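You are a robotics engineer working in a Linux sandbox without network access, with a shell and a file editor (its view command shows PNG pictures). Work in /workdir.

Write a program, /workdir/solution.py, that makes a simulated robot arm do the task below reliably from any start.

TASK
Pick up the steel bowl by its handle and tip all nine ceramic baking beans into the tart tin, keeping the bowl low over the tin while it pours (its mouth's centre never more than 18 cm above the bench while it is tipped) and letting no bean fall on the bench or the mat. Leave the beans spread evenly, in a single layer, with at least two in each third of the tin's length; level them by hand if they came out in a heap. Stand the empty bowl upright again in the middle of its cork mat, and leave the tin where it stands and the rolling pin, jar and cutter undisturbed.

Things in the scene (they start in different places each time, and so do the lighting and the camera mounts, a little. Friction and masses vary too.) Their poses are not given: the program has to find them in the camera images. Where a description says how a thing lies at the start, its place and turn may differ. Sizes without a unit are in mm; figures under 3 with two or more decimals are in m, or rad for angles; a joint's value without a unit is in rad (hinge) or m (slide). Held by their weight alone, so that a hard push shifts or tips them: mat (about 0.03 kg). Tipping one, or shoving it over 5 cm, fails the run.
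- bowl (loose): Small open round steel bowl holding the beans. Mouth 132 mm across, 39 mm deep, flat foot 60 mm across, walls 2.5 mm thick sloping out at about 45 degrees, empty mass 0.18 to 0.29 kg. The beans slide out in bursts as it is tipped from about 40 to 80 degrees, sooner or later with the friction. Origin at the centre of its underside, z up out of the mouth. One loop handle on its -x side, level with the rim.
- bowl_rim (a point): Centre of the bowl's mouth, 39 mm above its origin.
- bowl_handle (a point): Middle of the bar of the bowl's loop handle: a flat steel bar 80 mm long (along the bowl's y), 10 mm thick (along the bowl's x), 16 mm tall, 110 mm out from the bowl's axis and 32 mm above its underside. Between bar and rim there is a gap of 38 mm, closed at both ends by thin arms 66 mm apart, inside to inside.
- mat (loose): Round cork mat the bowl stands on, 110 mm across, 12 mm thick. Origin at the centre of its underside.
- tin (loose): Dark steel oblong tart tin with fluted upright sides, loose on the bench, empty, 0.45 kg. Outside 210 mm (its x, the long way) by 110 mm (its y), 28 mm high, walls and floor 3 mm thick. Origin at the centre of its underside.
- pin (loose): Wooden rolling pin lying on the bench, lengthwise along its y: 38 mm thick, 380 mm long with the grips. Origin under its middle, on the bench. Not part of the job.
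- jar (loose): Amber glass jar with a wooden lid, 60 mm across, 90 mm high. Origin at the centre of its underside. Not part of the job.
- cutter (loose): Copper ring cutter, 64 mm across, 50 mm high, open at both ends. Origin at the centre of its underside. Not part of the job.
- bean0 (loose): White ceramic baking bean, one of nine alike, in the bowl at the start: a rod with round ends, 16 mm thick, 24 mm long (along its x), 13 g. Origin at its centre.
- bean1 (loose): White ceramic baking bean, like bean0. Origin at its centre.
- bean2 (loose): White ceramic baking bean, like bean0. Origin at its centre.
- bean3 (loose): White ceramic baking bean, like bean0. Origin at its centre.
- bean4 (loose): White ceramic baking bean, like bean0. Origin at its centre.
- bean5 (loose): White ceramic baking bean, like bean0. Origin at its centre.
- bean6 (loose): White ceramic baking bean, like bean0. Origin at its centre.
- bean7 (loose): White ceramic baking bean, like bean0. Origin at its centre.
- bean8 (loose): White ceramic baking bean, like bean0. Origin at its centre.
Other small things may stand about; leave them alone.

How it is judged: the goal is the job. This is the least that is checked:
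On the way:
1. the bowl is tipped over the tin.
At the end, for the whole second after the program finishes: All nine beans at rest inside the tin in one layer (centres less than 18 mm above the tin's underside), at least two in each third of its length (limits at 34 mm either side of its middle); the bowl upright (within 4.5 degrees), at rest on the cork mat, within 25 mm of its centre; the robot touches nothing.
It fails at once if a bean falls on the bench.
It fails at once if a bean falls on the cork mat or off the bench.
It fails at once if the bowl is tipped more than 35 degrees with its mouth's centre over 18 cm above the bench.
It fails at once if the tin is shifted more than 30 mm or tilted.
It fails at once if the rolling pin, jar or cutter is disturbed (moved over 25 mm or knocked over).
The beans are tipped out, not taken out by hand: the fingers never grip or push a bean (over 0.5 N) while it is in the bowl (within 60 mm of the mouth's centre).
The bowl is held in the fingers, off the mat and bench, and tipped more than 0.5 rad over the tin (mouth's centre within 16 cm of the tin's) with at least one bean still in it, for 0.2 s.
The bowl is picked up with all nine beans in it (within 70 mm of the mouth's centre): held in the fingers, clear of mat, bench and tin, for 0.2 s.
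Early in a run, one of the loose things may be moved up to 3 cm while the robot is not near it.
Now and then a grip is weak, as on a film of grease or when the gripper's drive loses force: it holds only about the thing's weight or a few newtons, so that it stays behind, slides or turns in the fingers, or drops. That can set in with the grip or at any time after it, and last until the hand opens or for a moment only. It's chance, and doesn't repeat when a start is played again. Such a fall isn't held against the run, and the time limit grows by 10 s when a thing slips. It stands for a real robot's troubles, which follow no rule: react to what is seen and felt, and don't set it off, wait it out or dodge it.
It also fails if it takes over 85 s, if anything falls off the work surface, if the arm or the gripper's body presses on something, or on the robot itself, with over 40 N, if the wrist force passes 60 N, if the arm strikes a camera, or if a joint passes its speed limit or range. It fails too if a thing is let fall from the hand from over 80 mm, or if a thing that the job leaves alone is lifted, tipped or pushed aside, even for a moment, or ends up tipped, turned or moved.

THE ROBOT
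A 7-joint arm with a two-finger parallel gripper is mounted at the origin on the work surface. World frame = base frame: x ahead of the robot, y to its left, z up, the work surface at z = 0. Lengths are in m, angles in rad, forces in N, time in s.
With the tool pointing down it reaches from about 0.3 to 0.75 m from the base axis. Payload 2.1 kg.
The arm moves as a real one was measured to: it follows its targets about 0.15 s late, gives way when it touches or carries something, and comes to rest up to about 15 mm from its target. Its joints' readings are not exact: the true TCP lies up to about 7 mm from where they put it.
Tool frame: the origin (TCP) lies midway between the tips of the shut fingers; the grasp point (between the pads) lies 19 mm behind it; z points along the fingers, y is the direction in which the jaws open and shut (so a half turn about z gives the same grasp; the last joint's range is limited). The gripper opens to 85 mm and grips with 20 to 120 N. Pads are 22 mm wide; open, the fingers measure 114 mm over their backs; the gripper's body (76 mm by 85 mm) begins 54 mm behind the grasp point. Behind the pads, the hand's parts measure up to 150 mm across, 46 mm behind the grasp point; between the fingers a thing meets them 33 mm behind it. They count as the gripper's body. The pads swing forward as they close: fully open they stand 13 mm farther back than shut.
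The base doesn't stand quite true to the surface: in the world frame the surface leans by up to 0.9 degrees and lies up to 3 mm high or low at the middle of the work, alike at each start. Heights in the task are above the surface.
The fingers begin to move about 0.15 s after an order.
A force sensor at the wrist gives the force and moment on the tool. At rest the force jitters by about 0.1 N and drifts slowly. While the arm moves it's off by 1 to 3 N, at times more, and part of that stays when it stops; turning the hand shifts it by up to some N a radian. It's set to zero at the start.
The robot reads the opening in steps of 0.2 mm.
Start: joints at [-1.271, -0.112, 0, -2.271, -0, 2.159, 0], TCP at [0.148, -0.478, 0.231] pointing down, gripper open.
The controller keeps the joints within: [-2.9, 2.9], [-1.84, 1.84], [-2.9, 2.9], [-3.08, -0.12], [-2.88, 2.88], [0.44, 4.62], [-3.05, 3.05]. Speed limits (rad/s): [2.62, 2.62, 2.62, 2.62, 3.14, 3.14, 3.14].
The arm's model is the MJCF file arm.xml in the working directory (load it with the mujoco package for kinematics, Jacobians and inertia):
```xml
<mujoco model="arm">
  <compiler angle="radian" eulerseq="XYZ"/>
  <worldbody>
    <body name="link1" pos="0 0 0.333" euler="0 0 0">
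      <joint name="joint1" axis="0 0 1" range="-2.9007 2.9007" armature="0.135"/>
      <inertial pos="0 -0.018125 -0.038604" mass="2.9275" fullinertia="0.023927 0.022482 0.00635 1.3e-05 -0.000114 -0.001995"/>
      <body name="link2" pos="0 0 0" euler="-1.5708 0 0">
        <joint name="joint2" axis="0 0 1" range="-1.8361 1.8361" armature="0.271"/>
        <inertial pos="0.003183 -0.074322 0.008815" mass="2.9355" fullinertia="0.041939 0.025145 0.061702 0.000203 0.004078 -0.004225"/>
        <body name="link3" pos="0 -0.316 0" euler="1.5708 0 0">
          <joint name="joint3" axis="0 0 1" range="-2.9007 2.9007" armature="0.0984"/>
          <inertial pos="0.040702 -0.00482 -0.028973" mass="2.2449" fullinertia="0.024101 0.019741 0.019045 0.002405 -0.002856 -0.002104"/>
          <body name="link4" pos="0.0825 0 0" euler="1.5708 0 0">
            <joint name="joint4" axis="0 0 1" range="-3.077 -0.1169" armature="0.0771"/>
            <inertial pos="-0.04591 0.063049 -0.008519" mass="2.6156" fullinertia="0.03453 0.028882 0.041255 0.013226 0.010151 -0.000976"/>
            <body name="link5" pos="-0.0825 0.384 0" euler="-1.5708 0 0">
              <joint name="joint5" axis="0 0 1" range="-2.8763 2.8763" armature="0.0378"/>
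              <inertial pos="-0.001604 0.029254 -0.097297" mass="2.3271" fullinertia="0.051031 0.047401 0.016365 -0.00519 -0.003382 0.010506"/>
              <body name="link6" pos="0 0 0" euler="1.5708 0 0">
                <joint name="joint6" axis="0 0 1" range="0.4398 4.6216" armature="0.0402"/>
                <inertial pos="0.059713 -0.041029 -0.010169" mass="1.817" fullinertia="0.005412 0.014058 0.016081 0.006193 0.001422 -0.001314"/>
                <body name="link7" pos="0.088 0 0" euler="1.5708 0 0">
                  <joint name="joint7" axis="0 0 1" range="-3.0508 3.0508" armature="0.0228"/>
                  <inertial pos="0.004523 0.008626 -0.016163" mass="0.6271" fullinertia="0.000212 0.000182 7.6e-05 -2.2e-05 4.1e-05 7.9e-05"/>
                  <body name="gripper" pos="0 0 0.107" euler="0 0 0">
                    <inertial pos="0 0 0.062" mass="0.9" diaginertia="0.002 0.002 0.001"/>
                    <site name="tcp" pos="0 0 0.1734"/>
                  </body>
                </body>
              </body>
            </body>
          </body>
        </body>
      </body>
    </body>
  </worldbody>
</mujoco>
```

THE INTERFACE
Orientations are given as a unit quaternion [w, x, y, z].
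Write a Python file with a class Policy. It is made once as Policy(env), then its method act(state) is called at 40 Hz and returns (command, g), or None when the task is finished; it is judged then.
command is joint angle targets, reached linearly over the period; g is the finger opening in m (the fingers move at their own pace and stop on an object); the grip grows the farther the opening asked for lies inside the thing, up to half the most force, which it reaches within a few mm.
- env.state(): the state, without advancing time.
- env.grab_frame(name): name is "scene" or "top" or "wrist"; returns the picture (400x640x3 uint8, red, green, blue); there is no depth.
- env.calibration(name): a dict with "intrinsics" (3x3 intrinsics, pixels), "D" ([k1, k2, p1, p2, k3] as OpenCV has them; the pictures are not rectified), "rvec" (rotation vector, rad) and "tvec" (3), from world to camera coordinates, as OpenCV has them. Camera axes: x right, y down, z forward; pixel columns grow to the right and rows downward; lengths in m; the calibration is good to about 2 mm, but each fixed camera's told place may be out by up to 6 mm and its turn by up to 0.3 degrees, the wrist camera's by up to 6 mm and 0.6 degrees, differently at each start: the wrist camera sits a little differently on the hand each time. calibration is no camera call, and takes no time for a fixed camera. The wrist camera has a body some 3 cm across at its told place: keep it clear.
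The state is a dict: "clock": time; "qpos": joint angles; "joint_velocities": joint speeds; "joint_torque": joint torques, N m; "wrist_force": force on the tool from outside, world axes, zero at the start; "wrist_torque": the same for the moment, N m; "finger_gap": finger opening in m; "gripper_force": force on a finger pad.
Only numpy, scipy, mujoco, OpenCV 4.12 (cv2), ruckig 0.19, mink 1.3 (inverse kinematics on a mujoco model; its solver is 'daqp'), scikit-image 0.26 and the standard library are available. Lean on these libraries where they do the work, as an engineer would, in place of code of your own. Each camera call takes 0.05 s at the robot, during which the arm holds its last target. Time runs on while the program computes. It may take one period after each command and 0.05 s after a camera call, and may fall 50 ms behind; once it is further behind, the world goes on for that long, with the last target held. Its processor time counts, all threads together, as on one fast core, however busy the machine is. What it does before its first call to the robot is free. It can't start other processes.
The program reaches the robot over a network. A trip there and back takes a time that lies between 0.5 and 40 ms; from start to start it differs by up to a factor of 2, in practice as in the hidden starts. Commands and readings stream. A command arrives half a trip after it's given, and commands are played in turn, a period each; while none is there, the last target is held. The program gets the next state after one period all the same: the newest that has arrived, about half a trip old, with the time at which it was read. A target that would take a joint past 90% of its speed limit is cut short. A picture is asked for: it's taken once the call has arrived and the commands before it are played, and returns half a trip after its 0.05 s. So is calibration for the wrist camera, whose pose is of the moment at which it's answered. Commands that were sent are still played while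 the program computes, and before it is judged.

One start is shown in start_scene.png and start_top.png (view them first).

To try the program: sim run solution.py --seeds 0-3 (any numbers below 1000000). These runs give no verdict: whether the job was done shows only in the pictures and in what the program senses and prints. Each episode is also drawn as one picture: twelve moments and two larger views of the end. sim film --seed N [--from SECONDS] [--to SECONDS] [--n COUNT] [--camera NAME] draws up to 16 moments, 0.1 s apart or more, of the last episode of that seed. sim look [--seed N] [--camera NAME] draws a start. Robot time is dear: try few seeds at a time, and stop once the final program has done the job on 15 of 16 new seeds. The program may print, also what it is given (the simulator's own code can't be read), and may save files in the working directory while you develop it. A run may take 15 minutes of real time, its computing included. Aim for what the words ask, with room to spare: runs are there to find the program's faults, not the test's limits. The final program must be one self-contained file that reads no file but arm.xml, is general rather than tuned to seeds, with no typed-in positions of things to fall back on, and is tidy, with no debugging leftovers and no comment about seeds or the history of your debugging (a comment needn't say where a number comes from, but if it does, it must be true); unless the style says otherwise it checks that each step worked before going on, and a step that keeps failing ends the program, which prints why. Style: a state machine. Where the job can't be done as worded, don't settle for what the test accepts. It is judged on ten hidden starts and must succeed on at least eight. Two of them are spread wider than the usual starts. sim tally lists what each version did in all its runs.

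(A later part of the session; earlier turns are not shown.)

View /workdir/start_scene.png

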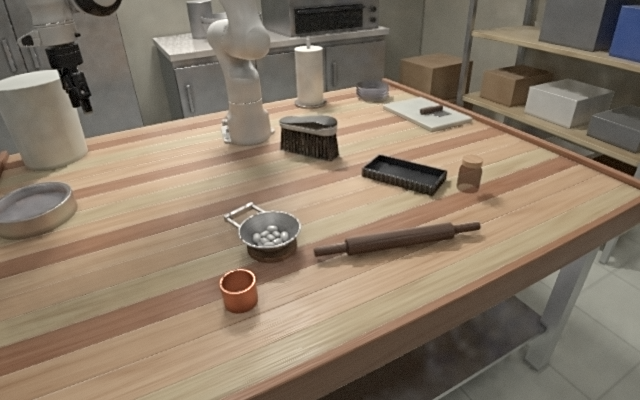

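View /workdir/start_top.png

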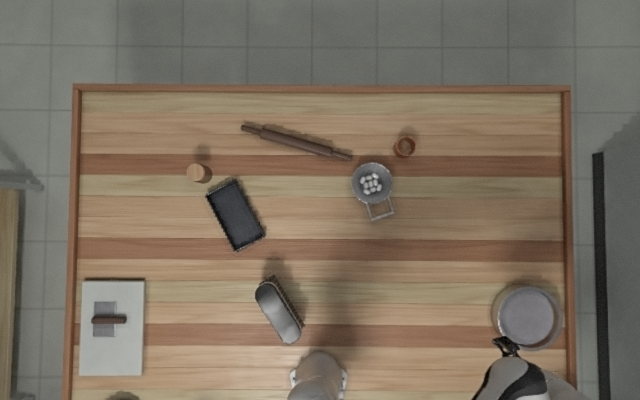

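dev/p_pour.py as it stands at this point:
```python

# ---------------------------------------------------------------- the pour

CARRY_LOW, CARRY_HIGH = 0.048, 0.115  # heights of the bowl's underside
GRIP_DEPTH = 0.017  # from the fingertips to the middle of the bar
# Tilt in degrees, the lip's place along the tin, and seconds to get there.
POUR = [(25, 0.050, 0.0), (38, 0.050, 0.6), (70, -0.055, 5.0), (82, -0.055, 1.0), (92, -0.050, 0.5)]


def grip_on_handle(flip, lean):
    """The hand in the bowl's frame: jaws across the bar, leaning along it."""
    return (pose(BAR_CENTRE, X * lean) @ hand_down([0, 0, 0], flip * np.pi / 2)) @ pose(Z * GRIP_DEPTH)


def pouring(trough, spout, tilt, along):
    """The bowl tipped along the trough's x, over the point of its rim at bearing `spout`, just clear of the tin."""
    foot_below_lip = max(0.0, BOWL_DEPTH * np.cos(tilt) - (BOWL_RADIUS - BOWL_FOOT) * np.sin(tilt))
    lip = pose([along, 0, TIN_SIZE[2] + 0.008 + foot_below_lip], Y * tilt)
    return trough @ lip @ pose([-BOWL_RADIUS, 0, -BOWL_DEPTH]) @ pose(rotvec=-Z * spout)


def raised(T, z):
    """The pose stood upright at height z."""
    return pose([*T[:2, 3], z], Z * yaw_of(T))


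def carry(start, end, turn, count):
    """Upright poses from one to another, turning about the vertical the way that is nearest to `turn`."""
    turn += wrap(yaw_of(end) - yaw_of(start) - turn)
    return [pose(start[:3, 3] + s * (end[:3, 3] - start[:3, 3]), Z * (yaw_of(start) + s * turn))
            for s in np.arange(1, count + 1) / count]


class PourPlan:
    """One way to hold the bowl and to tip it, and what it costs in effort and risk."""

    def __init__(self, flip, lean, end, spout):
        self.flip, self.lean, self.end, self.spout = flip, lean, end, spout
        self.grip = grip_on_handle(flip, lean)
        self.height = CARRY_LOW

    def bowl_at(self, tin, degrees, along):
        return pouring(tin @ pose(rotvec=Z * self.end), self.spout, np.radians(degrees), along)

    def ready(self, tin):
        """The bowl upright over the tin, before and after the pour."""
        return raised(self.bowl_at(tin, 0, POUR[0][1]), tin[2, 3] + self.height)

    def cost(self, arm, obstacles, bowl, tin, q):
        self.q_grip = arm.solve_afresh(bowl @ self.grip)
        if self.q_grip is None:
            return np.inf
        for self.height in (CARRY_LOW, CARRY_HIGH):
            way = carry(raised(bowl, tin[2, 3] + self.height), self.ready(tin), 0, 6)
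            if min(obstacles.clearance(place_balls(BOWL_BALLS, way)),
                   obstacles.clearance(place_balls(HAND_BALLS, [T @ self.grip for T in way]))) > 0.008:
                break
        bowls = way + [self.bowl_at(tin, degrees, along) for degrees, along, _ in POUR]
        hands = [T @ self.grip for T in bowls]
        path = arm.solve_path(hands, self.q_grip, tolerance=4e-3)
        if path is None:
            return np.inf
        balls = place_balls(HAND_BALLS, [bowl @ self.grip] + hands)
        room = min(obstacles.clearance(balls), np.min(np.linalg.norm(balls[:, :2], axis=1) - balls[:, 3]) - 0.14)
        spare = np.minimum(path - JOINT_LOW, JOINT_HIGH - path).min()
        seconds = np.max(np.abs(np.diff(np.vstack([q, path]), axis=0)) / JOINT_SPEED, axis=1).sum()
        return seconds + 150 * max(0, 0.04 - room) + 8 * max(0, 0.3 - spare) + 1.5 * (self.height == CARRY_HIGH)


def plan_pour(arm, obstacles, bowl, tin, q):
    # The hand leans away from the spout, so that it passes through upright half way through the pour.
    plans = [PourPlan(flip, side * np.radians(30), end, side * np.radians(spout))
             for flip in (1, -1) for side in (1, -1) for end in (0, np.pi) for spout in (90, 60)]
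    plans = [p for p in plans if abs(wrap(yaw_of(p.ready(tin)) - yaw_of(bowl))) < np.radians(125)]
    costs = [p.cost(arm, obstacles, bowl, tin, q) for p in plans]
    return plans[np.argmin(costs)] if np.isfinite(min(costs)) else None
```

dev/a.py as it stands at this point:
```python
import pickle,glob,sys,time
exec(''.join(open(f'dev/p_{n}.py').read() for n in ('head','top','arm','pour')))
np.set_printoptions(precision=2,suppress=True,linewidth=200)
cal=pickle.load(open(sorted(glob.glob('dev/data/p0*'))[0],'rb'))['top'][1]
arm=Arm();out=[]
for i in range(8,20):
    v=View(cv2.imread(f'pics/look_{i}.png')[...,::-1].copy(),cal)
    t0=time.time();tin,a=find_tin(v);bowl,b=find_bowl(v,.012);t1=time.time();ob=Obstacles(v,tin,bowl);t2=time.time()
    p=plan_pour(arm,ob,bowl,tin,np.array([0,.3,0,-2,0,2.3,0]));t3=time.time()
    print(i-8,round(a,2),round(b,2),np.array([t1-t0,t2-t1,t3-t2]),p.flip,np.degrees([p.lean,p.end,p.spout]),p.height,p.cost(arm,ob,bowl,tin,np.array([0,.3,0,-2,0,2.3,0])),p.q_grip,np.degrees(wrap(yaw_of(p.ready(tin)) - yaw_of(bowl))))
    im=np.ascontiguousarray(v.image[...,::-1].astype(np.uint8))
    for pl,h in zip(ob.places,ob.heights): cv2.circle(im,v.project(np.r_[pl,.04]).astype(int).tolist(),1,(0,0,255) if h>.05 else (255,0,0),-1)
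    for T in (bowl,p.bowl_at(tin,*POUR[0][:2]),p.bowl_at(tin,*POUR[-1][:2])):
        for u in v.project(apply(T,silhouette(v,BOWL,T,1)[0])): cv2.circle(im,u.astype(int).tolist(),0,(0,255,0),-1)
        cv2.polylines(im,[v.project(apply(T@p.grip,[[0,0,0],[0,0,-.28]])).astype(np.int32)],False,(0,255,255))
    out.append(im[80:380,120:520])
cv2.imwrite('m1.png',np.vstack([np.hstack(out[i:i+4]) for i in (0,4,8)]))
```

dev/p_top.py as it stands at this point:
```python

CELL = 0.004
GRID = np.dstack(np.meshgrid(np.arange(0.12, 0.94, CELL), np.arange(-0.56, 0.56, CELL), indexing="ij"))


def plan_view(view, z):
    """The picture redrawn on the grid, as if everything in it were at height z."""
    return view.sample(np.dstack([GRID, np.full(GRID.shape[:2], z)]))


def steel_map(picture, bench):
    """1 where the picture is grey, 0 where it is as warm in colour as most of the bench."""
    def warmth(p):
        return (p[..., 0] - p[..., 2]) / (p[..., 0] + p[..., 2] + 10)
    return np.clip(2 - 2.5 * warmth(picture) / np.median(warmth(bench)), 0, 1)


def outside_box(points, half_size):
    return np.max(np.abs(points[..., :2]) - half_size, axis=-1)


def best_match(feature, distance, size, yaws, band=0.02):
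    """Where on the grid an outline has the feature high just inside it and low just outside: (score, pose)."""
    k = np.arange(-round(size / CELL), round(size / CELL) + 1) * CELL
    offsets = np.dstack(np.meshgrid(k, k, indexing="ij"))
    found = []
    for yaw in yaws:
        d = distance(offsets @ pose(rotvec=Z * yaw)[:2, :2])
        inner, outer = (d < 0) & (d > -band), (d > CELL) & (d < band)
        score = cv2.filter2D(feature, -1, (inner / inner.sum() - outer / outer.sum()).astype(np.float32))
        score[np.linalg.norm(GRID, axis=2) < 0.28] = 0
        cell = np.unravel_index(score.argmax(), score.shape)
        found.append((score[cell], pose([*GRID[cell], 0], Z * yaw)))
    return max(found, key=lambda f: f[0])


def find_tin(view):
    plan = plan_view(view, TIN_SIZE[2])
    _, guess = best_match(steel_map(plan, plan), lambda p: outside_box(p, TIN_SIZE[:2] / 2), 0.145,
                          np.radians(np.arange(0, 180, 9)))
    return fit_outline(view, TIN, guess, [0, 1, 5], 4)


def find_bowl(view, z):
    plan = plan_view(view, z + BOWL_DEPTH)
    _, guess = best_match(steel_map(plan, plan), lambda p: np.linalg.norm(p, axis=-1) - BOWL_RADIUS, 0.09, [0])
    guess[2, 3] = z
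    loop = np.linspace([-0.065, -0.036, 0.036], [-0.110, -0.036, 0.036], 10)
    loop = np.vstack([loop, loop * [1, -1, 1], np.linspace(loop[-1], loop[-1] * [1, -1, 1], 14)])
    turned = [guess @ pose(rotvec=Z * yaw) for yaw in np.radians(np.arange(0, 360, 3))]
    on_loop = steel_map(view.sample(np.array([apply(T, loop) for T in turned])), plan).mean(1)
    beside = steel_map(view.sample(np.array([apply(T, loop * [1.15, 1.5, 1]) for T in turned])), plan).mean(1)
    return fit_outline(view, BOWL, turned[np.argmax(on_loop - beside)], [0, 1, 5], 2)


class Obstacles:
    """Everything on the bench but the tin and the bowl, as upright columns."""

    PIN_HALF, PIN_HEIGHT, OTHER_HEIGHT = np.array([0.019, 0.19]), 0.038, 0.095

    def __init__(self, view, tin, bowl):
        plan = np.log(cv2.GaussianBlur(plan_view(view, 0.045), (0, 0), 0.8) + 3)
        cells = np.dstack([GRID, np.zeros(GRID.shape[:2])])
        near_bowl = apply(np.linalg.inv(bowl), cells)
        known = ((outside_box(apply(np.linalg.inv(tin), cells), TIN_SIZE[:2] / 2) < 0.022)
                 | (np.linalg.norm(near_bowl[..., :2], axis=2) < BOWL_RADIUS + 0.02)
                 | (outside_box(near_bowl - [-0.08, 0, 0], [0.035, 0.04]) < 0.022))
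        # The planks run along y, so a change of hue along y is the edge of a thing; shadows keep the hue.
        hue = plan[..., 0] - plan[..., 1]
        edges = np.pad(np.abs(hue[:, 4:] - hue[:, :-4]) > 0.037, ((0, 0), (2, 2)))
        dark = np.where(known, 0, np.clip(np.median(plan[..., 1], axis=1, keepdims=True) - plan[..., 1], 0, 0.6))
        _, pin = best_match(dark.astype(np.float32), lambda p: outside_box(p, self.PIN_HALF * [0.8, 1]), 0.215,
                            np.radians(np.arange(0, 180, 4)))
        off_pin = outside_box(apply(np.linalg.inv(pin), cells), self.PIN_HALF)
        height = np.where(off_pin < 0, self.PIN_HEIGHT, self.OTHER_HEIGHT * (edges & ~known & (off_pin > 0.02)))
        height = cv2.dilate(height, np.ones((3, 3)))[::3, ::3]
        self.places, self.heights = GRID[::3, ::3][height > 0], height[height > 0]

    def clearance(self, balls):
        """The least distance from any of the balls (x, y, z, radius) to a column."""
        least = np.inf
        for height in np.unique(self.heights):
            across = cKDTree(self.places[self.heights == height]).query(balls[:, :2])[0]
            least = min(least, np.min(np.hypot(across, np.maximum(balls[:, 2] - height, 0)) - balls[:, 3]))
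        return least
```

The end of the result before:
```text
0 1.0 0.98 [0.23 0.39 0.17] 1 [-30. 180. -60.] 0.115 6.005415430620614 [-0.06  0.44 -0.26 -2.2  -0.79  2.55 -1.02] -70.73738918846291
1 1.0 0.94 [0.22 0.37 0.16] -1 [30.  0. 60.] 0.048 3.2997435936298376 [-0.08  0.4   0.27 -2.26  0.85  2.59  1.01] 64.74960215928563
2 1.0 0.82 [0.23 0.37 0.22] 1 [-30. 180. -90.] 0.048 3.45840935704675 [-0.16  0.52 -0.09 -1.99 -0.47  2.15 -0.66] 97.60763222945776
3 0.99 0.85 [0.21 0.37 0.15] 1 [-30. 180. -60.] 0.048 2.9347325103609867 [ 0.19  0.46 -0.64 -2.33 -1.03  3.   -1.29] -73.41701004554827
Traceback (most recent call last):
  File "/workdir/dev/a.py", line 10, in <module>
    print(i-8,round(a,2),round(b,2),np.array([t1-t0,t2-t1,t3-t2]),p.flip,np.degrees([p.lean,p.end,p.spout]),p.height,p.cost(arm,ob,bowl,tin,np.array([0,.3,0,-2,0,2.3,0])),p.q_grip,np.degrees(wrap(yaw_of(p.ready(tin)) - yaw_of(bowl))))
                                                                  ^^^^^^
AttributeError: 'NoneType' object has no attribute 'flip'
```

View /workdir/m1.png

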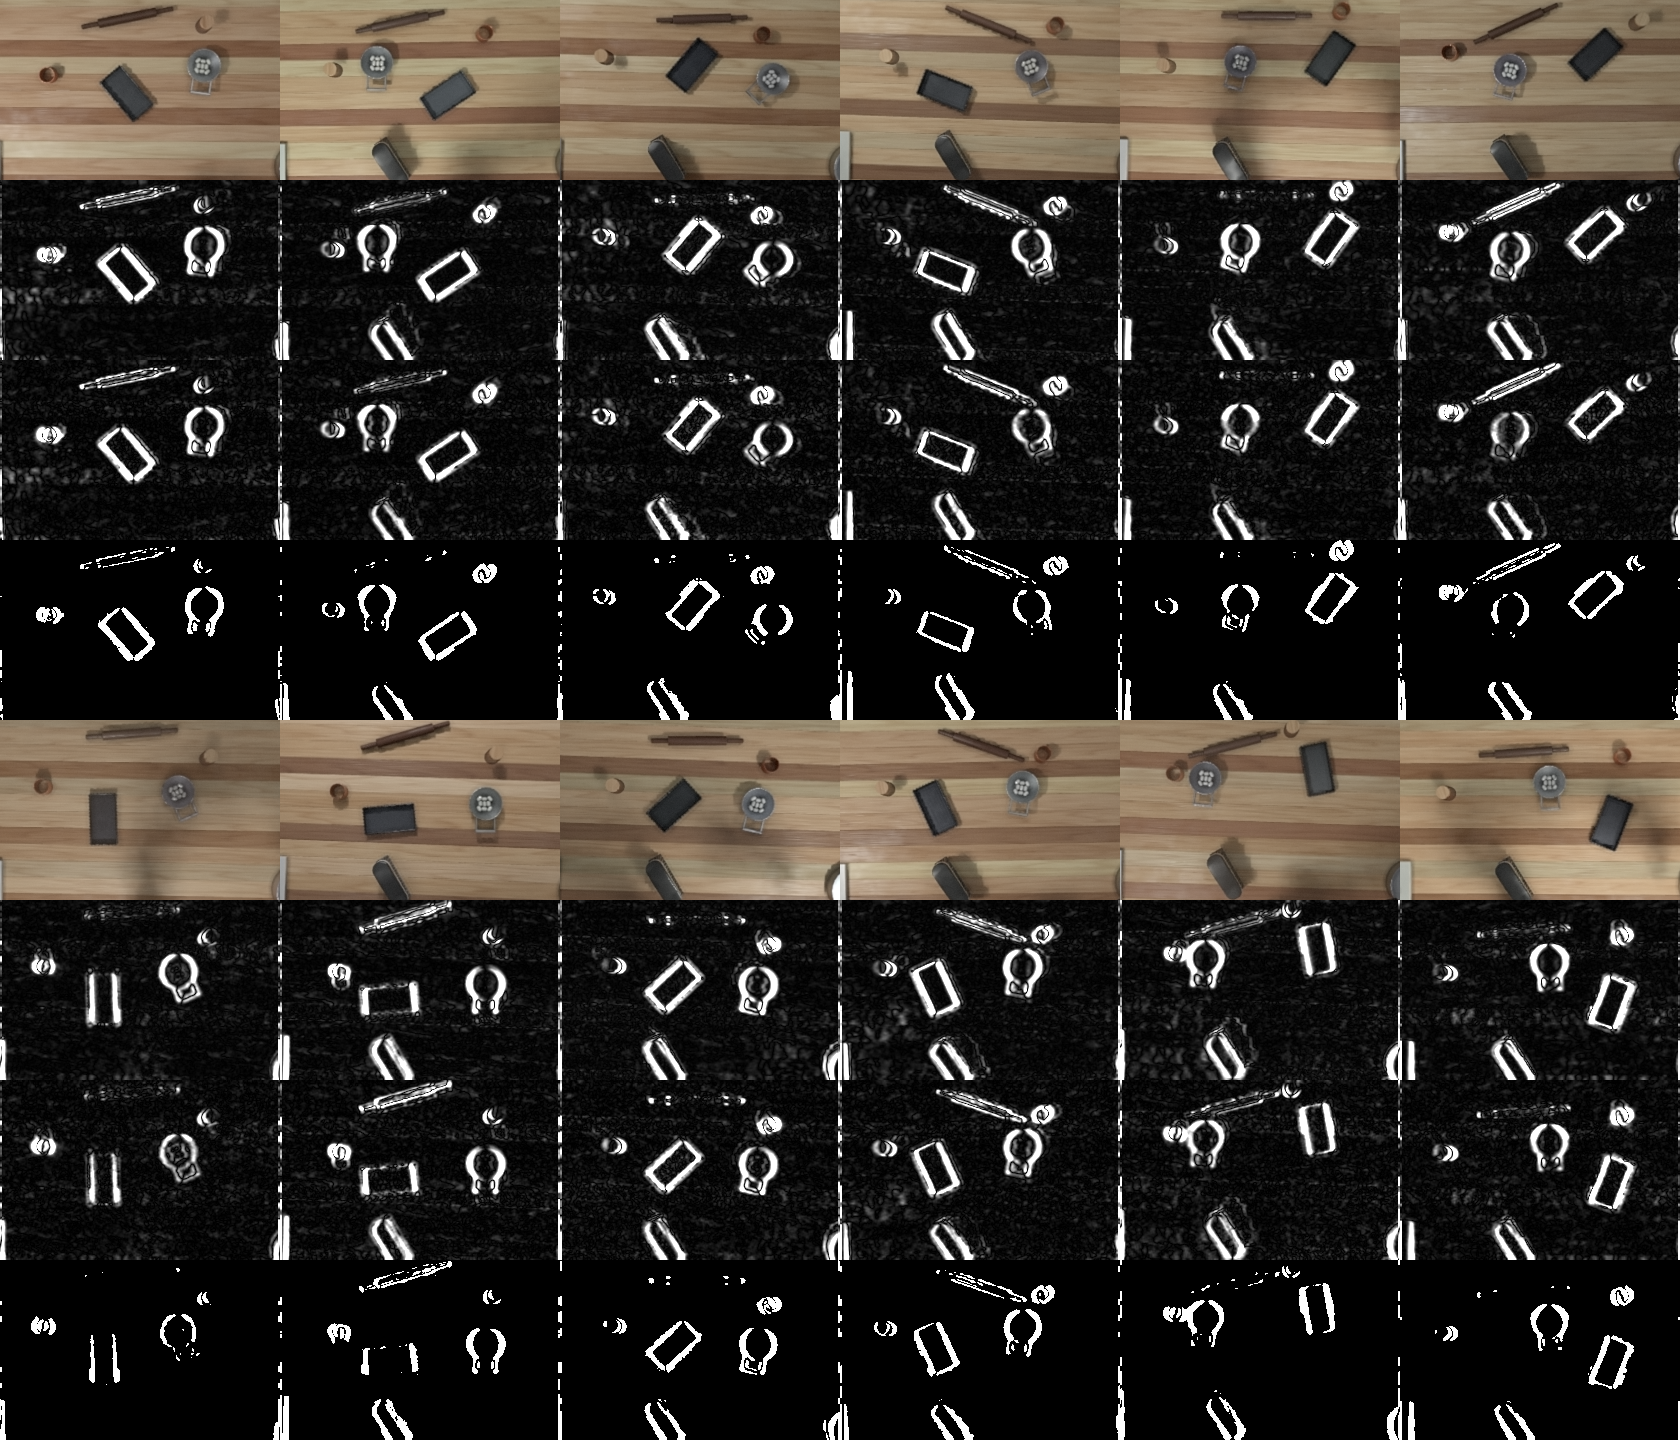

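```bash
cd /workdir; python - <<'E'
s=open('dev/p_pour.py').read()
s=s.replace("""    plans = [PourPlan(flip, side * np.radians(30), end, side * np.radians(spout))
             for flip in (1, -1) for side in (1, -1) for end in (0, np.pi) for spout in (90, 60)]
""","""    styles = np.radians([(30, 90), (30, 60), (10, 75), (0, 55), (0, 20)])
    plans = [PourPlan(flip, side * lean, end, side * spout)
             for flip in (1, -1) for side in (1, -1) for end in (0, np.pi) for lean, spout in styles]
""").replace("np.radians(125)","np.radians(140)")
open('dev/p_pour.py','w').write(s)
E
python dev/a.py
cat > dev/b.py <<'E'
import pickle,glob,sys,time
exec(''.join(open(f'dev/p_{n}.py').read() for n in ('head','top','arm','pour')))
np.set_printoptions(precision=2,suppress=True,linewidth=200)
class O:
    def clearance(s,b): return (b[:,2]-b[:,3]).min()+.02
arm=Arm();r=np.random.default_rng(0);C=[]
from collections import Counter
cnt=Counter()
for i in range(150):
    while 1:
        t=np.r_[r.uniform(.42,.70),r.uniform(-.33,.33),0];b=np.r_[r.uniform(.48,.68),r.uniform(-.33,.33),.012]
        if np.linalg.norm(t-b)>.25 and np.linalg.norm(t)<.75: break
    tin=pose(t,Z*r.uniform(0,np.pi));bowl=pose(b,Z*r.uniform(-1.1,1.1));q=np.array([0,.3,0,-2,0,2.3,0])
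    p=plan_pour(arm,O(),bowl,tin,q)
    c=p.cost(arm,O(),bowl,tin,q) if p else 99;C.append(c)
    if p: cnt[tuple(np.abs(np.degrees([p.lean,p.spout])).round().tolist())]+=1
    if c>6: print(t,np.degrees(yaw_of(tin)-np.arctan2(t[1],t[0])),b,np.degrees(yaw_of(bowl)),c)
print(np.percentile(C,[10,50,90,99]),cnt)
E
python dev/b.py
```

View /workdir/m1.png

```text
0 1.0 0.98 [0.27 0.44 0.47] 1 [-30. 180. -60.] 0.115 6.005415430620614 [-0.06  0.44 -0.26 -2.2  -0.79  2.55 -1.02] -70.73738918846291
1 1.0 0.94 [0.2  0.34 0.34] -1 [30.  0. 60.] 0.048 3.2997435936298376 [-0.08  0.4   0.27 -2.26  0.85  2.59  1.01] 64.74960215928563
2 1.0 0.82 [0.25 0.36 0.52] -1 [30.  0. 60.] 0.048 3.368855948127753 [-0.82  0.36  0.3  -2.33  0.94  2.64  1.01] 127.60763222945779
3 0.99 0.85 [0.19 0.35 0.41] -1 [ 30. 180.  90.] 0.048 2.4341070262764433 [-0.59  0.68  0.03 -1.68  0.29  1.91  0.46] 136.5829899544518
4 1.0 0.9 [0.21 0.35 0.54] -1 [10.  0. 75.] 0.048 5.633064070878072 [ 0.07  0.34  0.1  -2.33  0.31  2.72  1.74] 85.34465979716863
5 1.0 0.84 [0.19 0.39 0.56] -1 [30.  0. 90.] 0.048 5.536612827405987 [-0.07  0.3   0.27 -2.42  1.15  2.72  0.97] 58.933127053987626
6 0.97 0.7 [0.23 0.46 0.6 ] -1 [ 30. 180.  60.] 0.048 3.6430858119328864 [-0.54  0.59  0.03 -1.84  0.3   1.97  0.43] 95.56624748076206
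7 1.0 0.88 [0.19 0.36 0.35] -1 [30.  0. 60.] 0.048 2.2477876039962306 [-0.78  0.48  0.07 -2.05  0.43  2.13  0.57] 35.504044307998115
8 0.99 0.92 [0.2  0.34 0.42] -1 [30.  0. 60.] 0.048 2.373884956807761 [-0.76  0.36  0.13 -2.27  0.61  2.31  0.69] 86.48445456979898
9 1.0 0.92 [0.19 0.33 0.74] -1 [30.  0. 60.] 0.048 6.513209527665548 [-0.61  0.44  0.14 -2.15  0.62  2.32  0.79] -25.073193860284977
10 0.98 0.9 [0.3  0.48 0.84] 1 [ -0. 180. -55.] 0.048 6.20268757560563 [ 0.4   0.45 -0.   -2.1  -0.    2.55 -1.07] -108.64023508885842
11 1.0 0.9 [0.3  0.47 0.93] -1 [ 0.  0. 20.] 0.048 6.858841473065921 [-0.09  0.33 -0.   -2.32 -0.    2.65  1.43] 135.97834841431938
[0.68 0.29 0.  ] -0.9807572950828558 [ 0.64 -0.25  0.01] 14.65235572951616 99
[1.86 2.82 4.3  5.89] Counter({(30.0, 60.0): 56, (30.0, 90.0): 48, (10.0, 75.0): 27, (0.0, 55.0): 12, (0.0, 20.0): 6})
```

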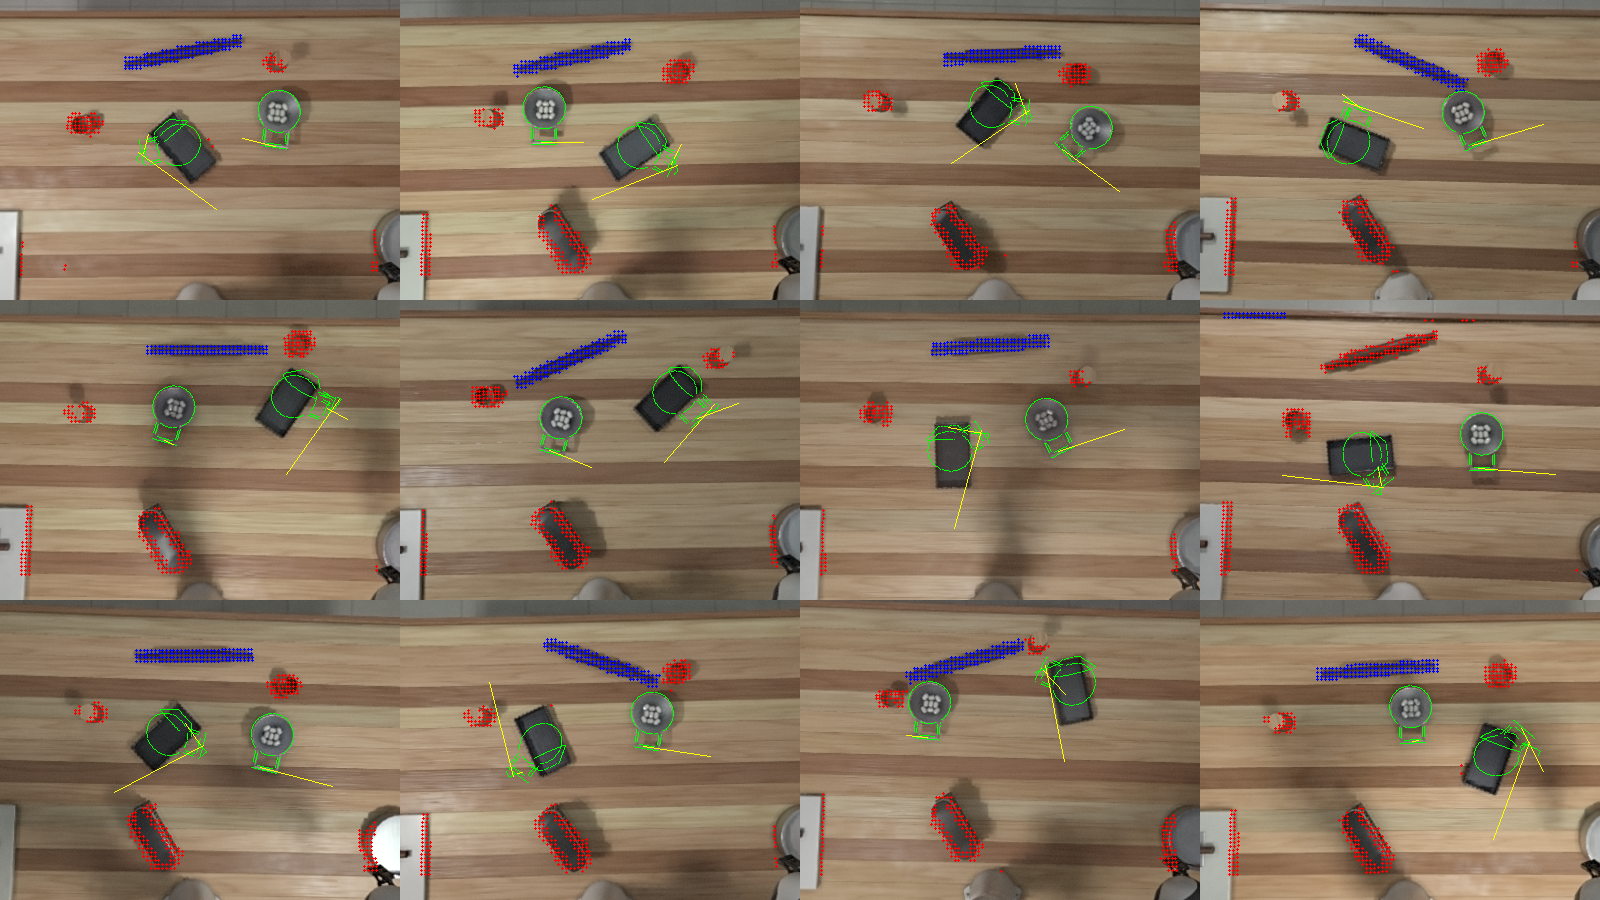

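```bash
cd /workdir; sed -i 's/TIN_SIZE\[:2\] \/ 2) < 0.022/TIN_SIZE[:2] \/ 2) < 0.03/; s/np.arange(0.12, 0.94, CELL)/np.arange(0.12, 0.90, CELL)/' dev/p_top.py
cat > dev/p_policy.py <<'E'

# ---------------------------------------------------------------- the state machine

LOOK_HEIGHT = 0.125
HANDLE_GAP = 0.034


class Policy:
    def __init__(self, env):
        self.env = env
        self.arm = Arm()
        self.opening = OPEN
        self.steps = self.run()

    def act(self, state):
        self.state = state
        if not next(self.steps, False):
            return None
        return self.arm.command(self.reference, self.state["qpos"]), self.opening

    def run(self):
        self.reference = self.state["qpos"].copy()
        self.calibrations = {name: self.env.calibration(name) for name in ("top", "scene", "wrist")}
        self.mount = np.linalg.inv(self.hand()) @ camera_pose(self.calibrations["wrist"])
        current = self.survey
        while current is not None:
            self.say(current.__name__)
            current = yield from current()

    def say(self, text):
        print(f"{self.state['clock']:5.1f} s  {text}")

    def hand(self):
        return self.arm.hand(self.state["qpos"])

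    def look(self, name):
        image = self.env.grab_frame(name)
        self.state = self.env.state()
        return View(image, self.calibrations[name], self.hand() @ self.mount if name == "wrist" else None)

    def wait(self, seconds, until=lambda: False):
        for _ in range(round(seconds / DT)):
            yield True
            if until():
                return True
        return False

    def settle(self, tolerance=0.0015, seconds=0.8):
        goal = self.arm.hand(self.reference)[:3, 3]
        return (yield from self.wait(seconds, lambda: np.linalg.norm(self.hand()[:3, 3] - goal) < tolerance
                                     and np.abs(self.state["joint_velocities"]).max() < 0.025))

    def play(self, samples, until=lambda: False):
        for self.reference in samples:
            yield True
            if until():
                return True
        return False

    def follow(self, targets, durations, until=lambda: False):
        path = self.arm.solve_path(targets, self.reference)
        return (yield from self.play(timed(path, durations), until))

    def move(self, *targets, speed=0.25, until=lambda: False):
        poses = [self.arm.hand(self.reference)]
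        for target in targets:
            poses += between(poses[-1], target)
        lengths = np.linalg.norm(np.diff([T[:3, 3] for T in poses], axis=0), axis=1)
        return (yield from self.follow(poses[1:], lengths / speed, until))

    def travel(self, goal):
        path = np.linspace(self.reference, goal, 14)
        lowest = min(self.arm.hand(path[0])[2, 3], self.arm.hand(goal)[2, 3])
        yield from self.play(timed(path, 0.02, ramp=0.5))

    def over_tin(self):
        bearing = np.arctan2(self.tin[1, 3], self.tin[0, 3])
        yaw = bearing + wrap(yaw_of(self.tin) + np.pi / 2 - bearing, np.pi)
        return hand_down([*self.tin[:2, 3], LOOK_HEIGHT], yaw) @ pose(X * 0.052)

    def survey(self):
        view = self.look("top")
        self.tin, a = find_tin(view)
        self.bowl, b = find_bowl(view, MAT_HEIGHT)
        self.obstacles = Obstacles(view, self.tin, self.bowl)
        yield True
        return self.inspect_tin

    def inspect_tin(self):
        yield from self.travel(self.arm.solve_afresh(self.over_tin()))
        yield from self.settle(0.004)
        view = self.look("wrist")
        view.camera = self.mount
        pads, share = fit_outline(view, OPEN_PADS, np.eye(4), [0, 1, 2], 20)
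        self.mount = np.linalg.inv(pads) @ self.mount
        view.camera = self.hand() @ self.mount
        self.tin, s2 = fit_outline(view, TIN, self.tin, [0, 1, 2, 5], 56)
        self.look("scene")
        print(pads[:3,3],share,self.tin[:3,3],s2)
        return self.approach

    def approach(self):
        self.opening = HANDLE_GAP
        self.plan = p = plan_pour(self.arm, self.obstacles, self.bowl, self.tin, self.reference)
        print(p.flip,np.degrees([p.lean,p.end,p.spout]),p.height)
        yield from self.travel(self.arm.solve(self.bowl @ self.plan.grip @ pose(-Z * 0.1), self.plan.q_grip))
        yield from self.settle(0.004)
        self.bowl, share = fit_outline(self.look("wrist"), BOWL, self.bowl, [0, 1, 2, 5], 56)
        self.look("scene")
        print(self.bowl[:3,3],yaw_of(self.bowl),share)
        yield from self.move(self.bowl @ self.plan.grip @ pose(-Z * 0.045))
        yield from self.settle()
        self.bowl, share = fit_outline(self.look("wrist"), BOWL, self.bowl, [0, 1, 2, 5], 6)
        print(self.bowl[:3,3],yaw_of(self.bowl),share)
        return self.grip

    def grip(self):
        yield from self.move(self.bowl @ self.plan.grip, speed=0.08)
        yield from self.settle()
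        self.opening = 0.0
        yield from self.wait(0.7)
        self.look("wrist")
        return self.lift

    def lift(self):
        yield from self.move(raised(self.bowl, self.tin[2, 3] + self.plan.height) @ self.plan.grip, speed=0.08)
        yield from self.settle(0.003)
        T, share = fit_outline(self.look("wrist"), BOWL, self.hand() @ np.linalg.inv(self.plan.grip), [0, 1, 2, 3, 4, 5], 6)
        print(T[:3,3],np.degrees(tilt_of(T)),share)
        yield from self.move(self.plan.ready(self.tin) @ self.plan.grip, speed=0.2)
        yield from self.settle(0.003)
        self.look("top"); self.look("scene"); self.look("wrist")
        return self.pour

    def pour(self):
        keys = np.array([(0, POUR[0][1], 0)] + POUR); keys[1,2]=0.6
        times = np.cumsum(keys[:, 2]); ts=np.arange(0.2,times[-1]+.1,.2)
        poses=[self.plan.bowl_at(self.tin,np.interp(t,times,keys[:,0]),np.interp(t,times,keys[:,1]))@self.plan.grip for t in ts]
        yield from self.follow(poses, 0.2)
        yield from self.wait(0.6)
        self.look("top"); self.look("scene"); self.look("wrist")
        back=[self.plan.bowl_at(self.tin,a,np.interp(a,[0,90],[POUR[0][1],POUR[-1][1]]))@self.plan.grip for a in np.linspace(85,10,12)]
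        yield from self.follow(back+[self.plan.ready(self.tin) @ self.plan.grip], 0.1)
        return self.put_back

    def put_back(self):
        yield from self.move(raised(self.bowl, self.tin[2, 3] + self.plan.height) @ self.plan.grip, speed=0.25)
        self.look("wrist")
        yield from self.move(pose(-Z*0.002) @ self.bowl @ self.plan.grip, speed=0.05)
        yield from self.settle()
        self.opening = HANDLE_GAP
        yield from self.wait(0.5)
        yield from self.move(self.bowl @ self.plan.grip @ pose(-Z * 0.1))
        yield from self.settle(0.004)
        T, share = fit_outline(self.look("wrist"), BOWL, self.bowl, [0, 1, 2, 5], 20)
        print(T[:3,3],yaw_of(T),share)
        self.look("scene")
        yield from self.travel(self.arm.solve_afresh(self.over_tin()))
        yield from self.settle(0.004)
        self.look("wrist")
        yield from self.wait(1)
        self.look("wrist")
E
cat > dev/p_log.py <<'E'

import pickle as _pk, time as _tm
np.set_printoptions(precision=4,suppress=True,linewidth=200)
_Base=Policy
class Policy(_Base):
    def __init__(s,env):
        s._log=[];s._shots=[];s._said=[];s._name=f'dev/data/r_{_tm.time():.3f}.pkl';print(s._name)
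        super().__init__(env)
    def say(s,t):
        s._said.append((s.state['clock'],t));super().say(t)
        s._dump()
    def _dump(s):
        if getattr(s,'_done',0): _pk.dump(dict(log=s._log,shots=s._shots,said=s._said,cal=s.calibrations,mount=s.mount),open(s._name,'wb'))
    def look(s,name):
        v=super().look(name)
        s._shots.append(dict(name=name,image=v.image.astype(np.uint8),camera=v.camera.copy(),state=s.state,at=s._said[-1][1],tin=getattr(s,'tin',None),bowl=getattr(s,'bowl',None),grip=getattr(getattr(s,'plan',None),'grip',None),hand=s.hand()))
        with open(s._name+'.part','ab') as f: _pk.dump((s._log,s._shots[-1],s._said,s.calibrations,s.mount),f)
        s._log=[]
        return v
    def act(s,st):
        r=super().act(st)
        if r is not None: s._log.append((st['clock'],st['qpos'],st['wrist_force'],st['wrist_torque'],st['finger_gap'],st['gripper_force'],s.reference,r[0],r[1]))
        if r is None or len(s._log)>=10:
            with open(s._name+'.part','ab') as f: _pk.dump((s._log,None,s._said,s.calibrations,s.mount),f)
            s._log=[]
        return r
E
cat > dev/build.sh <<'E'
cd /workdir
cat dev/p_head.py dev/p_top.py $(ls dev/p_beans.py 2>/dev/null) dev/p_arm.py dev/p_pour.py $(ls dev/p_level.py 2>/dev/null) dev/p_policy.py > solution.py
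cat solution.py dev/p_log.py > dev/logged.py
E
cat > dev/load.py <<'E'
import pickle,glob,numpy as np,cv2
np.set_printoptions(precision=2,suppress=True,linewidth=220)
def runs(): return sorted(glob.glob('/workdir/dev/data/r_*.part'))
def load(f):
    if isinstance(f,int): f=runs()[f]
    log=[];shots=[]
    with open(f,'rb') as h:
        while 1:
            try: l,s,said,cal,mount=pickle.load(h)
            except EOFError: break
            log+=l
            if s: shots.append(s)
    return dict(log=log,shots=shots,said=said,cal=cal,mount=mount)
def sheet(ims,cols,fn='/workdir/m1.png'):
    ims=list(ims);ims+=[ims[0]*0]*(-len(ims)%cols)
    cv2.imwrite(fn,np.vstack([np.hstack(ims[i:i+cols]) for i in range(0,len(ims),cols)]))
def tag(s):
    im=s['image'][...,::-1].copy();cv2.putText(im,f"{s['state']['clock']:.1f} {s['at']}",(5,20),0,.6,(0,255,0),2);return im
E
sh dev/build.sh; sim run dev/logged.py --seeds 1,7
```

```text
seed 1: stopped at 8.47 s: the force at the wrist passed 60 N (8.47 s, 0.47 s of it while the program computed)
  peaks (forces smoothed over 0.04 s; joint_speed as a share of its limit): {'wrist_N': 61.48, 'joint_speed': 0.62}
  printed:
    dev/data/r_1799217889.831.pkl
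      0.0 s  survey
      0.3 s  inspect_tin
    [ 0.0034  0.0045 -0.0021] 0.6136363636363636 [ 0.4891 -0.1207 -0.0003] 0.9388489208633094
      3.0 s  approach
    -1 [30.  0. 60.] 0.048
    [0.624  0.1498 0.0002] -0.07400578210735524 0.4646153846153846
    [ 0.6218  0.1329 -0.0017] -0.08042185449236788 0.7375886524822695
      7.5 s  grip
seed 7: stopped at 30.04 s: the force at the wrist passed 60 N (30.04 s, 0.44 s of it while the program computed)
  peaks (forces smoothed over 0.04 s; joint_speed as a share of its limit): {'wrist_N': 61.07, 'joint_speed': 0.76}
  printed:
    dev/data/r_1799217889.962.pkl
      0.0 s  survey
      0.4 s  inspect_tin
    [ 0.0011  0.0022 -0.0024] 0.6333333333333333 [ 0.4721  0.1387 -0.0018] 0.9379562043795621
      3.4 s  approach
    -1 [30.  0. 60.] 0.048
    [ 0.5443 -0.2582  0.0207] -0.0012557621068960301 0.6648351648351648
    [ 0.5609 -0.2448 -0.0112] 0.15003058762089252 0.2390852390852391
      7.6 s  grip
     10.6 s  lift
    [ 0.5923 -0.1887  0.0864] 46.946976321259484 0.050933786078098474
     15.9 s  pour
     26.6 s  put_back
seed 1 drawn, picture: /workdir/pics/film_7_1.png
seed 7 drawn, picture: /workdir/pics/film_7_7.png
2 run
```

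```bash
cd /workdir; cat > dev/a.py <<'E'
from load import *
exec(open('/workdir/solution.py').read())
ims=[]
for k in (-2,-1):
    D=load(k)
    for s in [s for s in D['shots'] if s['name']=='wrist'][1:4]:
        im=tag(s);v=View(s['image'],D['cal']['wrist'],s['camera'])
        for u in v.project(apply(s['bowl'],silhouette(v,BOWL,s['bowl'])[0])): cv2.circle(im,u.astype(int).tolist(),1,(0,255,0),-1)
        ims.append(im);print(s['bowl'][:3,3]*1000,s['state']['qpos'])
    ims+=[ims[0]*0]*(-len(ims)%3)
sheet(ims,3)
E
python dev/a.py
```

View /workdir/m1.png

```text
[626.56 186.89  12.  ] [-0.03  0.17  0.26 -2.3   0.74  2.47  1.22]
[623.97 149.79   0.24] [-0.11  0.28  0.18 -2.37  0.84  2.56  1.02]
[ 546.59 -241.97   12.  ] [-0.7   0.45  0.07 -1.86  0.34  1.95  0.68]
[ 544.27 -258.24   20.73] [-0.7   0.43  0.09 -2.07  0.4   2.09  0.65]
[ 560.87 -244.79  -11.22] [-0.77  0.59  0.08 -1.94  0.39  2.07  0.47]
```

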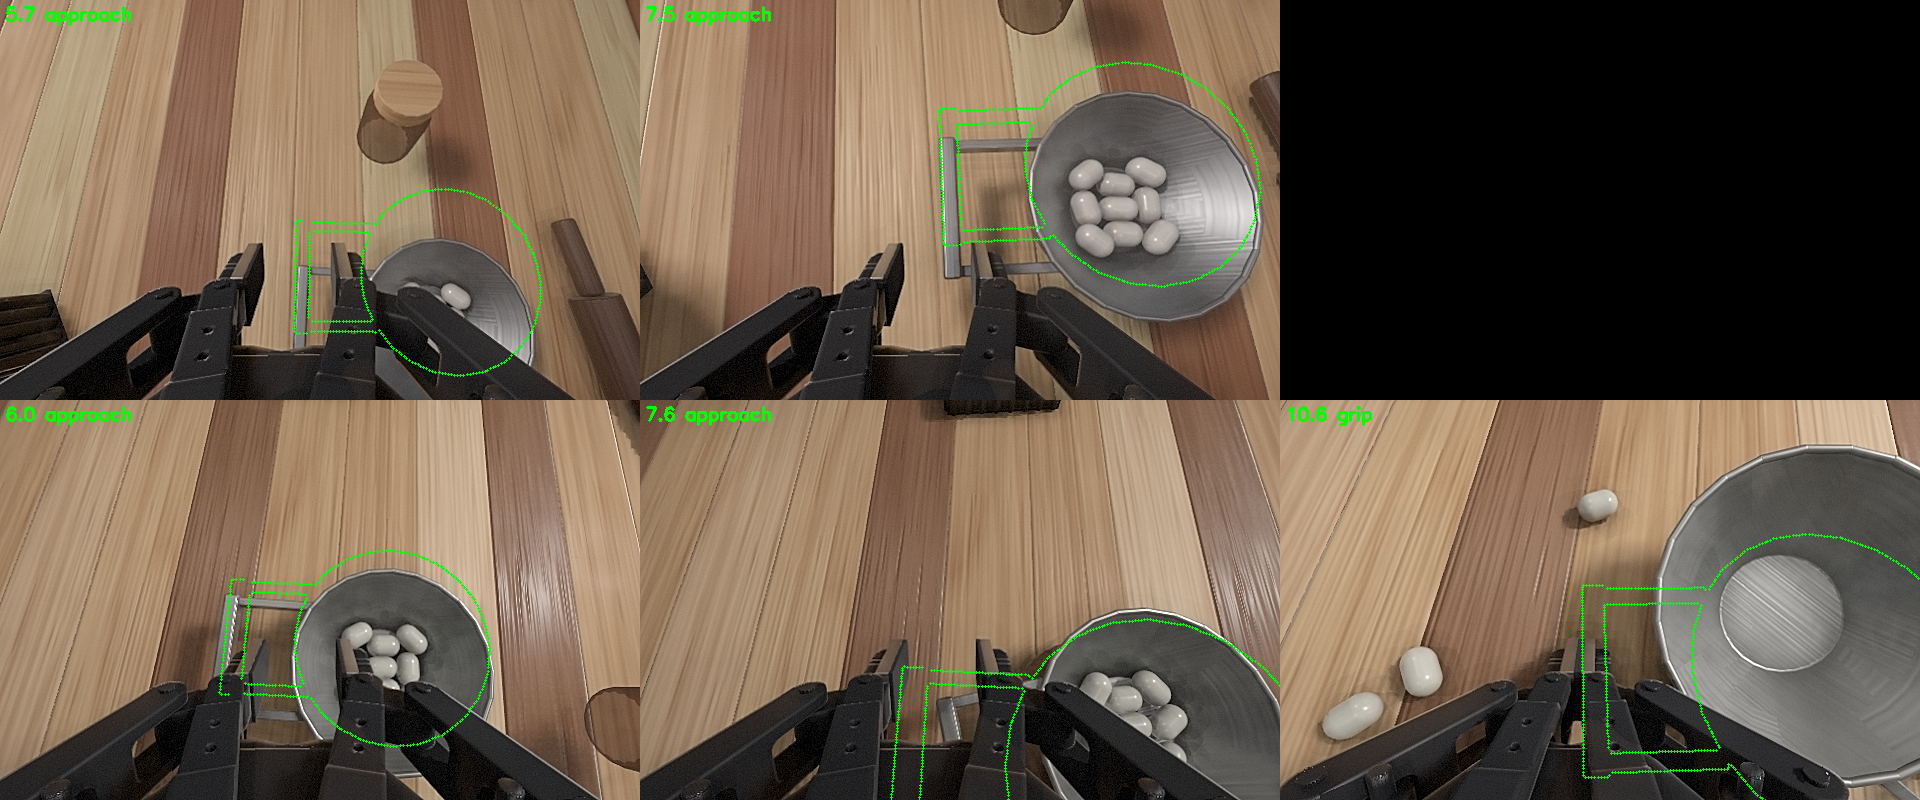

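```bash
cd /workdir; cat > dev/a.py <<'E'
from load import *
exec(open('/workdir/solution.py').read())
arm=Arm();D=load(-1)
for l in D['log'][60:260:3]:
    print(f'{l[0]:.3f}',((l[6]-l[1])*1000).round(0),((l[7]-l[6])*1000).round(0),((arm.hand(l[6])-arm.hand(l[1]))[:3,3]*1000).round(0))
E
python dev/a.py
```

```text
1.833 [230.  34.  -6.   9.   0.  30.  20.] [ 44.   4. -37.   9.  -2.  15.  -7.] [ 14. 119. -12.]
1.908 [220.  29.  -5.   9.  -0.  20.  24.] [ 48.   1. -36.  11.  -2.   6.  -2.] [  4. 115. -10.]
1.983 [188.  24.  -5.   4.  -0.  17.  18.] [ 44.  -2. -36.   4.  -2.   6.  -5.] [ -6.  99. -10.]
2.058 [142.  21.  -5.  -3.  -0.  21.   4.] [ 30.  -8. -37. -16.  -1.  21. -22.] [-11.  73. -11.]
2.133 [94. 19. -5. -7. -0. 25. -8.] [ 12.  -6. -39. -24.   2.  33. -53.] [-10.  47. -11.]
2.208 [ 57.  17.  -4.  -5.  -0.  26. -10.] [  5.  -2. -38. -21.   3.  40. -55.] [-5. 28. -9.]
2.283 [34. 12.  1.  4. -0. 16. -6.] [ -1.   6. -22.   1.   2.  30. -50.] [-1. 19. -4.]
2.358 [23.  6.  9. 12.  0.  0.  9.] [ 16.   2. -10.  21.  -2. -15.  -8.] [ 0. 18.  2.]
2.433 [ 20.  -1.  13.  13.  -0. -14.  23.] [ 35.  -9.  -7.  22.  -2. -37.  13.] [-2. 19.  5.]
2.508 [ 14.  -4.  11.   6.  -0. -16.  26.] [ 36. -15.  -7.  13.  -2. -41.  19.] [-4. 13.  3.]
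2.583 [ -4.  -4.   6.  -5.   0. -13.  21.] [  3. -24.  -1. -14.  -3. -32.  15.] [-5. -1. -1.]
2.658 [-26.  -2.   0. -14.   0.  -1.   5.] [-20. -22. -10. -30.  -2.  -4.  -5.] [ -2. -16.  -4.]
2.733 [-35.   0.  -1. -12.   0.  10.  -7.] [-32. -14. -12. -32.   2.  31. -37.] [  2. -20.  -4.]
2.808 [-20.   2.   3.  -1.  -0.  11.  -7.] [-23.  -6.  -4. -13.   2.  31. -38.] [ 5. -8. -0.]
2.883 [ 8.  2. 13. 11. -0.  8.  8.] [21.  1. -2. 12. -2. 21.  3.] [ 4. 13.  4.]
2.958 [32.  2. 18. 15. -0. -4. 30.] [ 49.   0.   5.  26.  -2. -21.  29.] [-1. 28.  5.]
3.033 [ 30.   2.  13.   9.   0. -13.  35.] [ 50.  -0.   2.  23.  -2. -38.  37.] [-5. 23.  2.]
3.108 [  2.   2.  -2.  -4.  -0. -13.  20.] [ 24.  -9. -15.  -6.  -2. -32.  23.] [-6. -1. -4.]
3.183 [-36.   2. -15. -13.   0.  -5. -13.] [30. -2. 20. 18. -1. 21. 19.] [  1. -30.  -7.]
3.608 [24.  1. 27. 17.  2.  9. 29.] [50.  3. 21. 30. 11.  7. 32.] [ 4. 30.  7.]
3.683 [ 0.  4. 17. 19.  7. -1. 35.] [ 26.   5.  25.  37.  11. -17.  31.] [ 6. 12.  5.]
3.758 [-54.   9.  -9.  10.  14. -27.  26.] [  8.   5. -13.  21.  10. -31.  12.] [  4. -33.  -3.]
3.833 [-119.   17.  -30.    2.   28.  -44.    4.] [-27.   6. -39.   1.  12. -35. -26.] [  7. -80. -13.]
3.908 [-167.   28.  -22.   12.   45.  -55.    6.] [-38.  11. -36.  -1.  19. -32. -41.] [  9. -98. -15.]
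3.983 [-185.   36.   17.   34.   68.  -61.   37.] [-43.  12.  15.  10.  32. -22. -25.] [  7. -80. -10.]
4.058 [-177.   36.   58.   57.   85.  -78.  100.] [ -4.   6.  55.  24.  41. -24.  26.] [  4. -48.  -2.]
4.133 [-168.   34.   66.   74.   84. -109.  157.] [ 34.  -2.  58.  37.  33. -44.  52.] [  1. -37.   5.]
4.208 [-186.   36.   37.   80.   70. -132.  180.] [ 34.  -4.  40.  41.  14. -64.  55.] [ -6. -63.   5.]
4.283 [-239.   46.   -3.   74.   64. -134.  146.] [-10.   4.  -7.  36.   5. -67.  57.] [ -16. -112.   -2.]
4.358 [-300.   62.  -21.   64.   80. -119.   97.] [-41.  22. -34.  27.  21. -56.  14.] [ -25. -151.  -12.]
4.433 [-321.   76.   -6.   64.  109. -104.   66.] [-45.  39. -19.  27.  52. -42. -19.] [ -33. -145.  -17.]
4.508 [-285.   74.   41.   66.  126. -100.   86.] [-56.  41.  40.  30.  72. -37.   1.] [-31. -93. -13.]
4.583 [-216.   50.   77.   60.  107. -100.  147.] [ -9.  19.  60.  26.  57. -39.  60.] [-19. -38.  -1.]
4.658 [-152.   16.   68.   51.   61.  -96.  191.] [ 42. -13.  63.  20.  18. -43.  63.] [-10. -20.  14.]
4.733 [-122.   -5.   22.   43.   23.  -86.  181.] [ 48. -47.  31.   7. -15. -47.  67.] [-18. -37.  21.]
4.808 [-137.   -6.  -21.   32.   18.  -73.  122.] [ 11. -44. -26.   4. -10. -50.  68.] [-36. -67.  16.]
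4.883 [-167.   11.  -40.   17.   30.  -58.   51.] [-44.  -8. -46.   8.  12. -53.  27.] [-52. -85.   2.]
4.958 [-167.   37.  -16.    9.   48.  -42.   -5.] [-48.  23. -24.  -1.  46. -49. -43.] [-49. -67. -13.]
5.033 [-105.   51.   36.    9.   52.  -19.  -16.] [-60.  44.  43.   3.  63. -32. -41.] [-17. -14. -19.]
5.108 [-1. 36. 67.  9. 31. 14. 29.] [23. 42. 51. 12. 51. 18. 41.] [ 28.  32. -12.]
5.183 [ 79.   1.  48.  12. -19.  35.  84.] [ 62.   5.  54.  18. -20.  36.  78.] [46. 39.  2.]
5.258 [ 95. -37. -10.  10. -59.  28.  83.] [ 74. -45. -15.  11. -52.  30.  79.] [26. 13. 16.]
5.333 [ 37. -61. -62.  -9. -58.  -3.  22.] [ 63. -72. -60. -22. -53. -18.  51.] [-15. -25.  21.]
5.408 [-48. -55. -68. -39. -11. -34. -55.] [-42. -74. -52. -55. -15. -62. -48.] [-47. -45.  13.]
5.483 [-102.  -19.  -21.  -51.   37.  -34.  -95.] [-47. -46. -27. -70.  61. -65. -57.] [-49. -31.  -5.]
5.558 [-82.  27.  37. -31.  58.  11. -67.] [-58.  16.  47. -49.  75.  16. -58.] [-14.  -1. -19.]
5.633 [-3. 54. 69. 10. 30. 57.  7.] [-8. 55. 61. 13. 56. 48. 22.] [ 32.  24. -23.]
5.708 [ 71.  48.  49.  48. -26.  64.  71.] [ 61.  56.  55.  56. -27.  52.  76.] [ 51.  23. -12.]
5.783 [ 90.  12.  -7.  59. -62.  16.  80.] [ 73.  22. -11.  61. -53.  19.  78.] [32.  5.  7.]
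5.858 [ 40. -35. -56.  25. -57. -35.  29.] [ 65. -42. -61.  36. -56. -69.  60.] [ -9. -21.  20.]
6.117 [-74.   3.  53. -69.  58.  49. -64.] [-53.  -5.  65. -65.  72.  62. -52.] [ -9.  11. -21.]
6.192 [-31.  36.  73. -61.  60.  90. -34.] [-37.  33.  68. -65.  75.  66. -39.] [ 16.  31. -36.]
6.267 [  3.  53.  59. -47.  38. 103.  -9.] [ 10.  50.  59. -48.  61.  70. -14.] [ 22.  30. -42.]
6.342 [33. 41. -0. -8. -9. 69. 14.] [46. 36.  5. 10. -0. 47. 36.] [  9.   5. -27.]
6.417 [ 29.   1. -46.  17. -27.  32.  15.] [ 49.  -9. -52.  38. -47. -12.  43.] [ -0. -25.  -1.]
6.492 [ -5. -42. -55.   4. -19.  -5.   4.] [  0. -53. -45.  49. -45. -43.  32.] [-13. -38.  18.]
6.567 [-40. -56. -21. -35.  15. -12. -16.] [-40. -67. -25. -14.  19. -73. -18.] [-19. -22.  18.]
6.642 [-44. -35.  23. -72.  37.  -1. -21.] [-54. -63.  34. -66.  50. -52. -25.] [-19.  14.  -1.]
6.717 [-10.   6.  48. -83.  37.  47. -16.] [-19.  -6.  65. -68.  60.  51. -24.] [ -4.  40. -27.]
6.792 [ 39.  44.  37. -43.   8.  93.   9.] [ 50.  41.  46. -60.  32.  67.  26.] [ 16.  34. -38.]
6.867 [ 61.  55.  -5.  22. -26.  75.  26.] [ 72.  62.  -4.  27. -28.  58.  53.] [ 20.   4. -26.]
6.942 [ 31.  28. -47.  68. -40.   7.  21.] [ 57.  43. -51.  59. -45.  15.  51.] [  8. -33.   1.]
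7.017 [-32. -22. -56.  69. -26. -61.  -9.] [-27. -24. -47.  57. -32. -80.  -4.] [ -7. -57.  29.]
7.092 [-80. -59. -24.  22.   8. -94. -40.] [-47. -55. -25.  31.  27. -83. -46.] [-20. -42.  39.]
7.167 [-74. -62.  26. -37.  31. -59. -41.] [-59. -69.  39. -51.  53. -74. -50.] [-18.  -1.  25.]
7.242 [-14. -33.  56. -83.  29.  12.  -6.] [-24. -56.  67. -77.  54.  25. -15.] [-2. 43. -5.]
7.317 [ 55.  12.  41. -78.  -3.  91.  38.] [ 60.   4.  52. -66.   1.  65.  61.] [ 14.  49. -33.]
```

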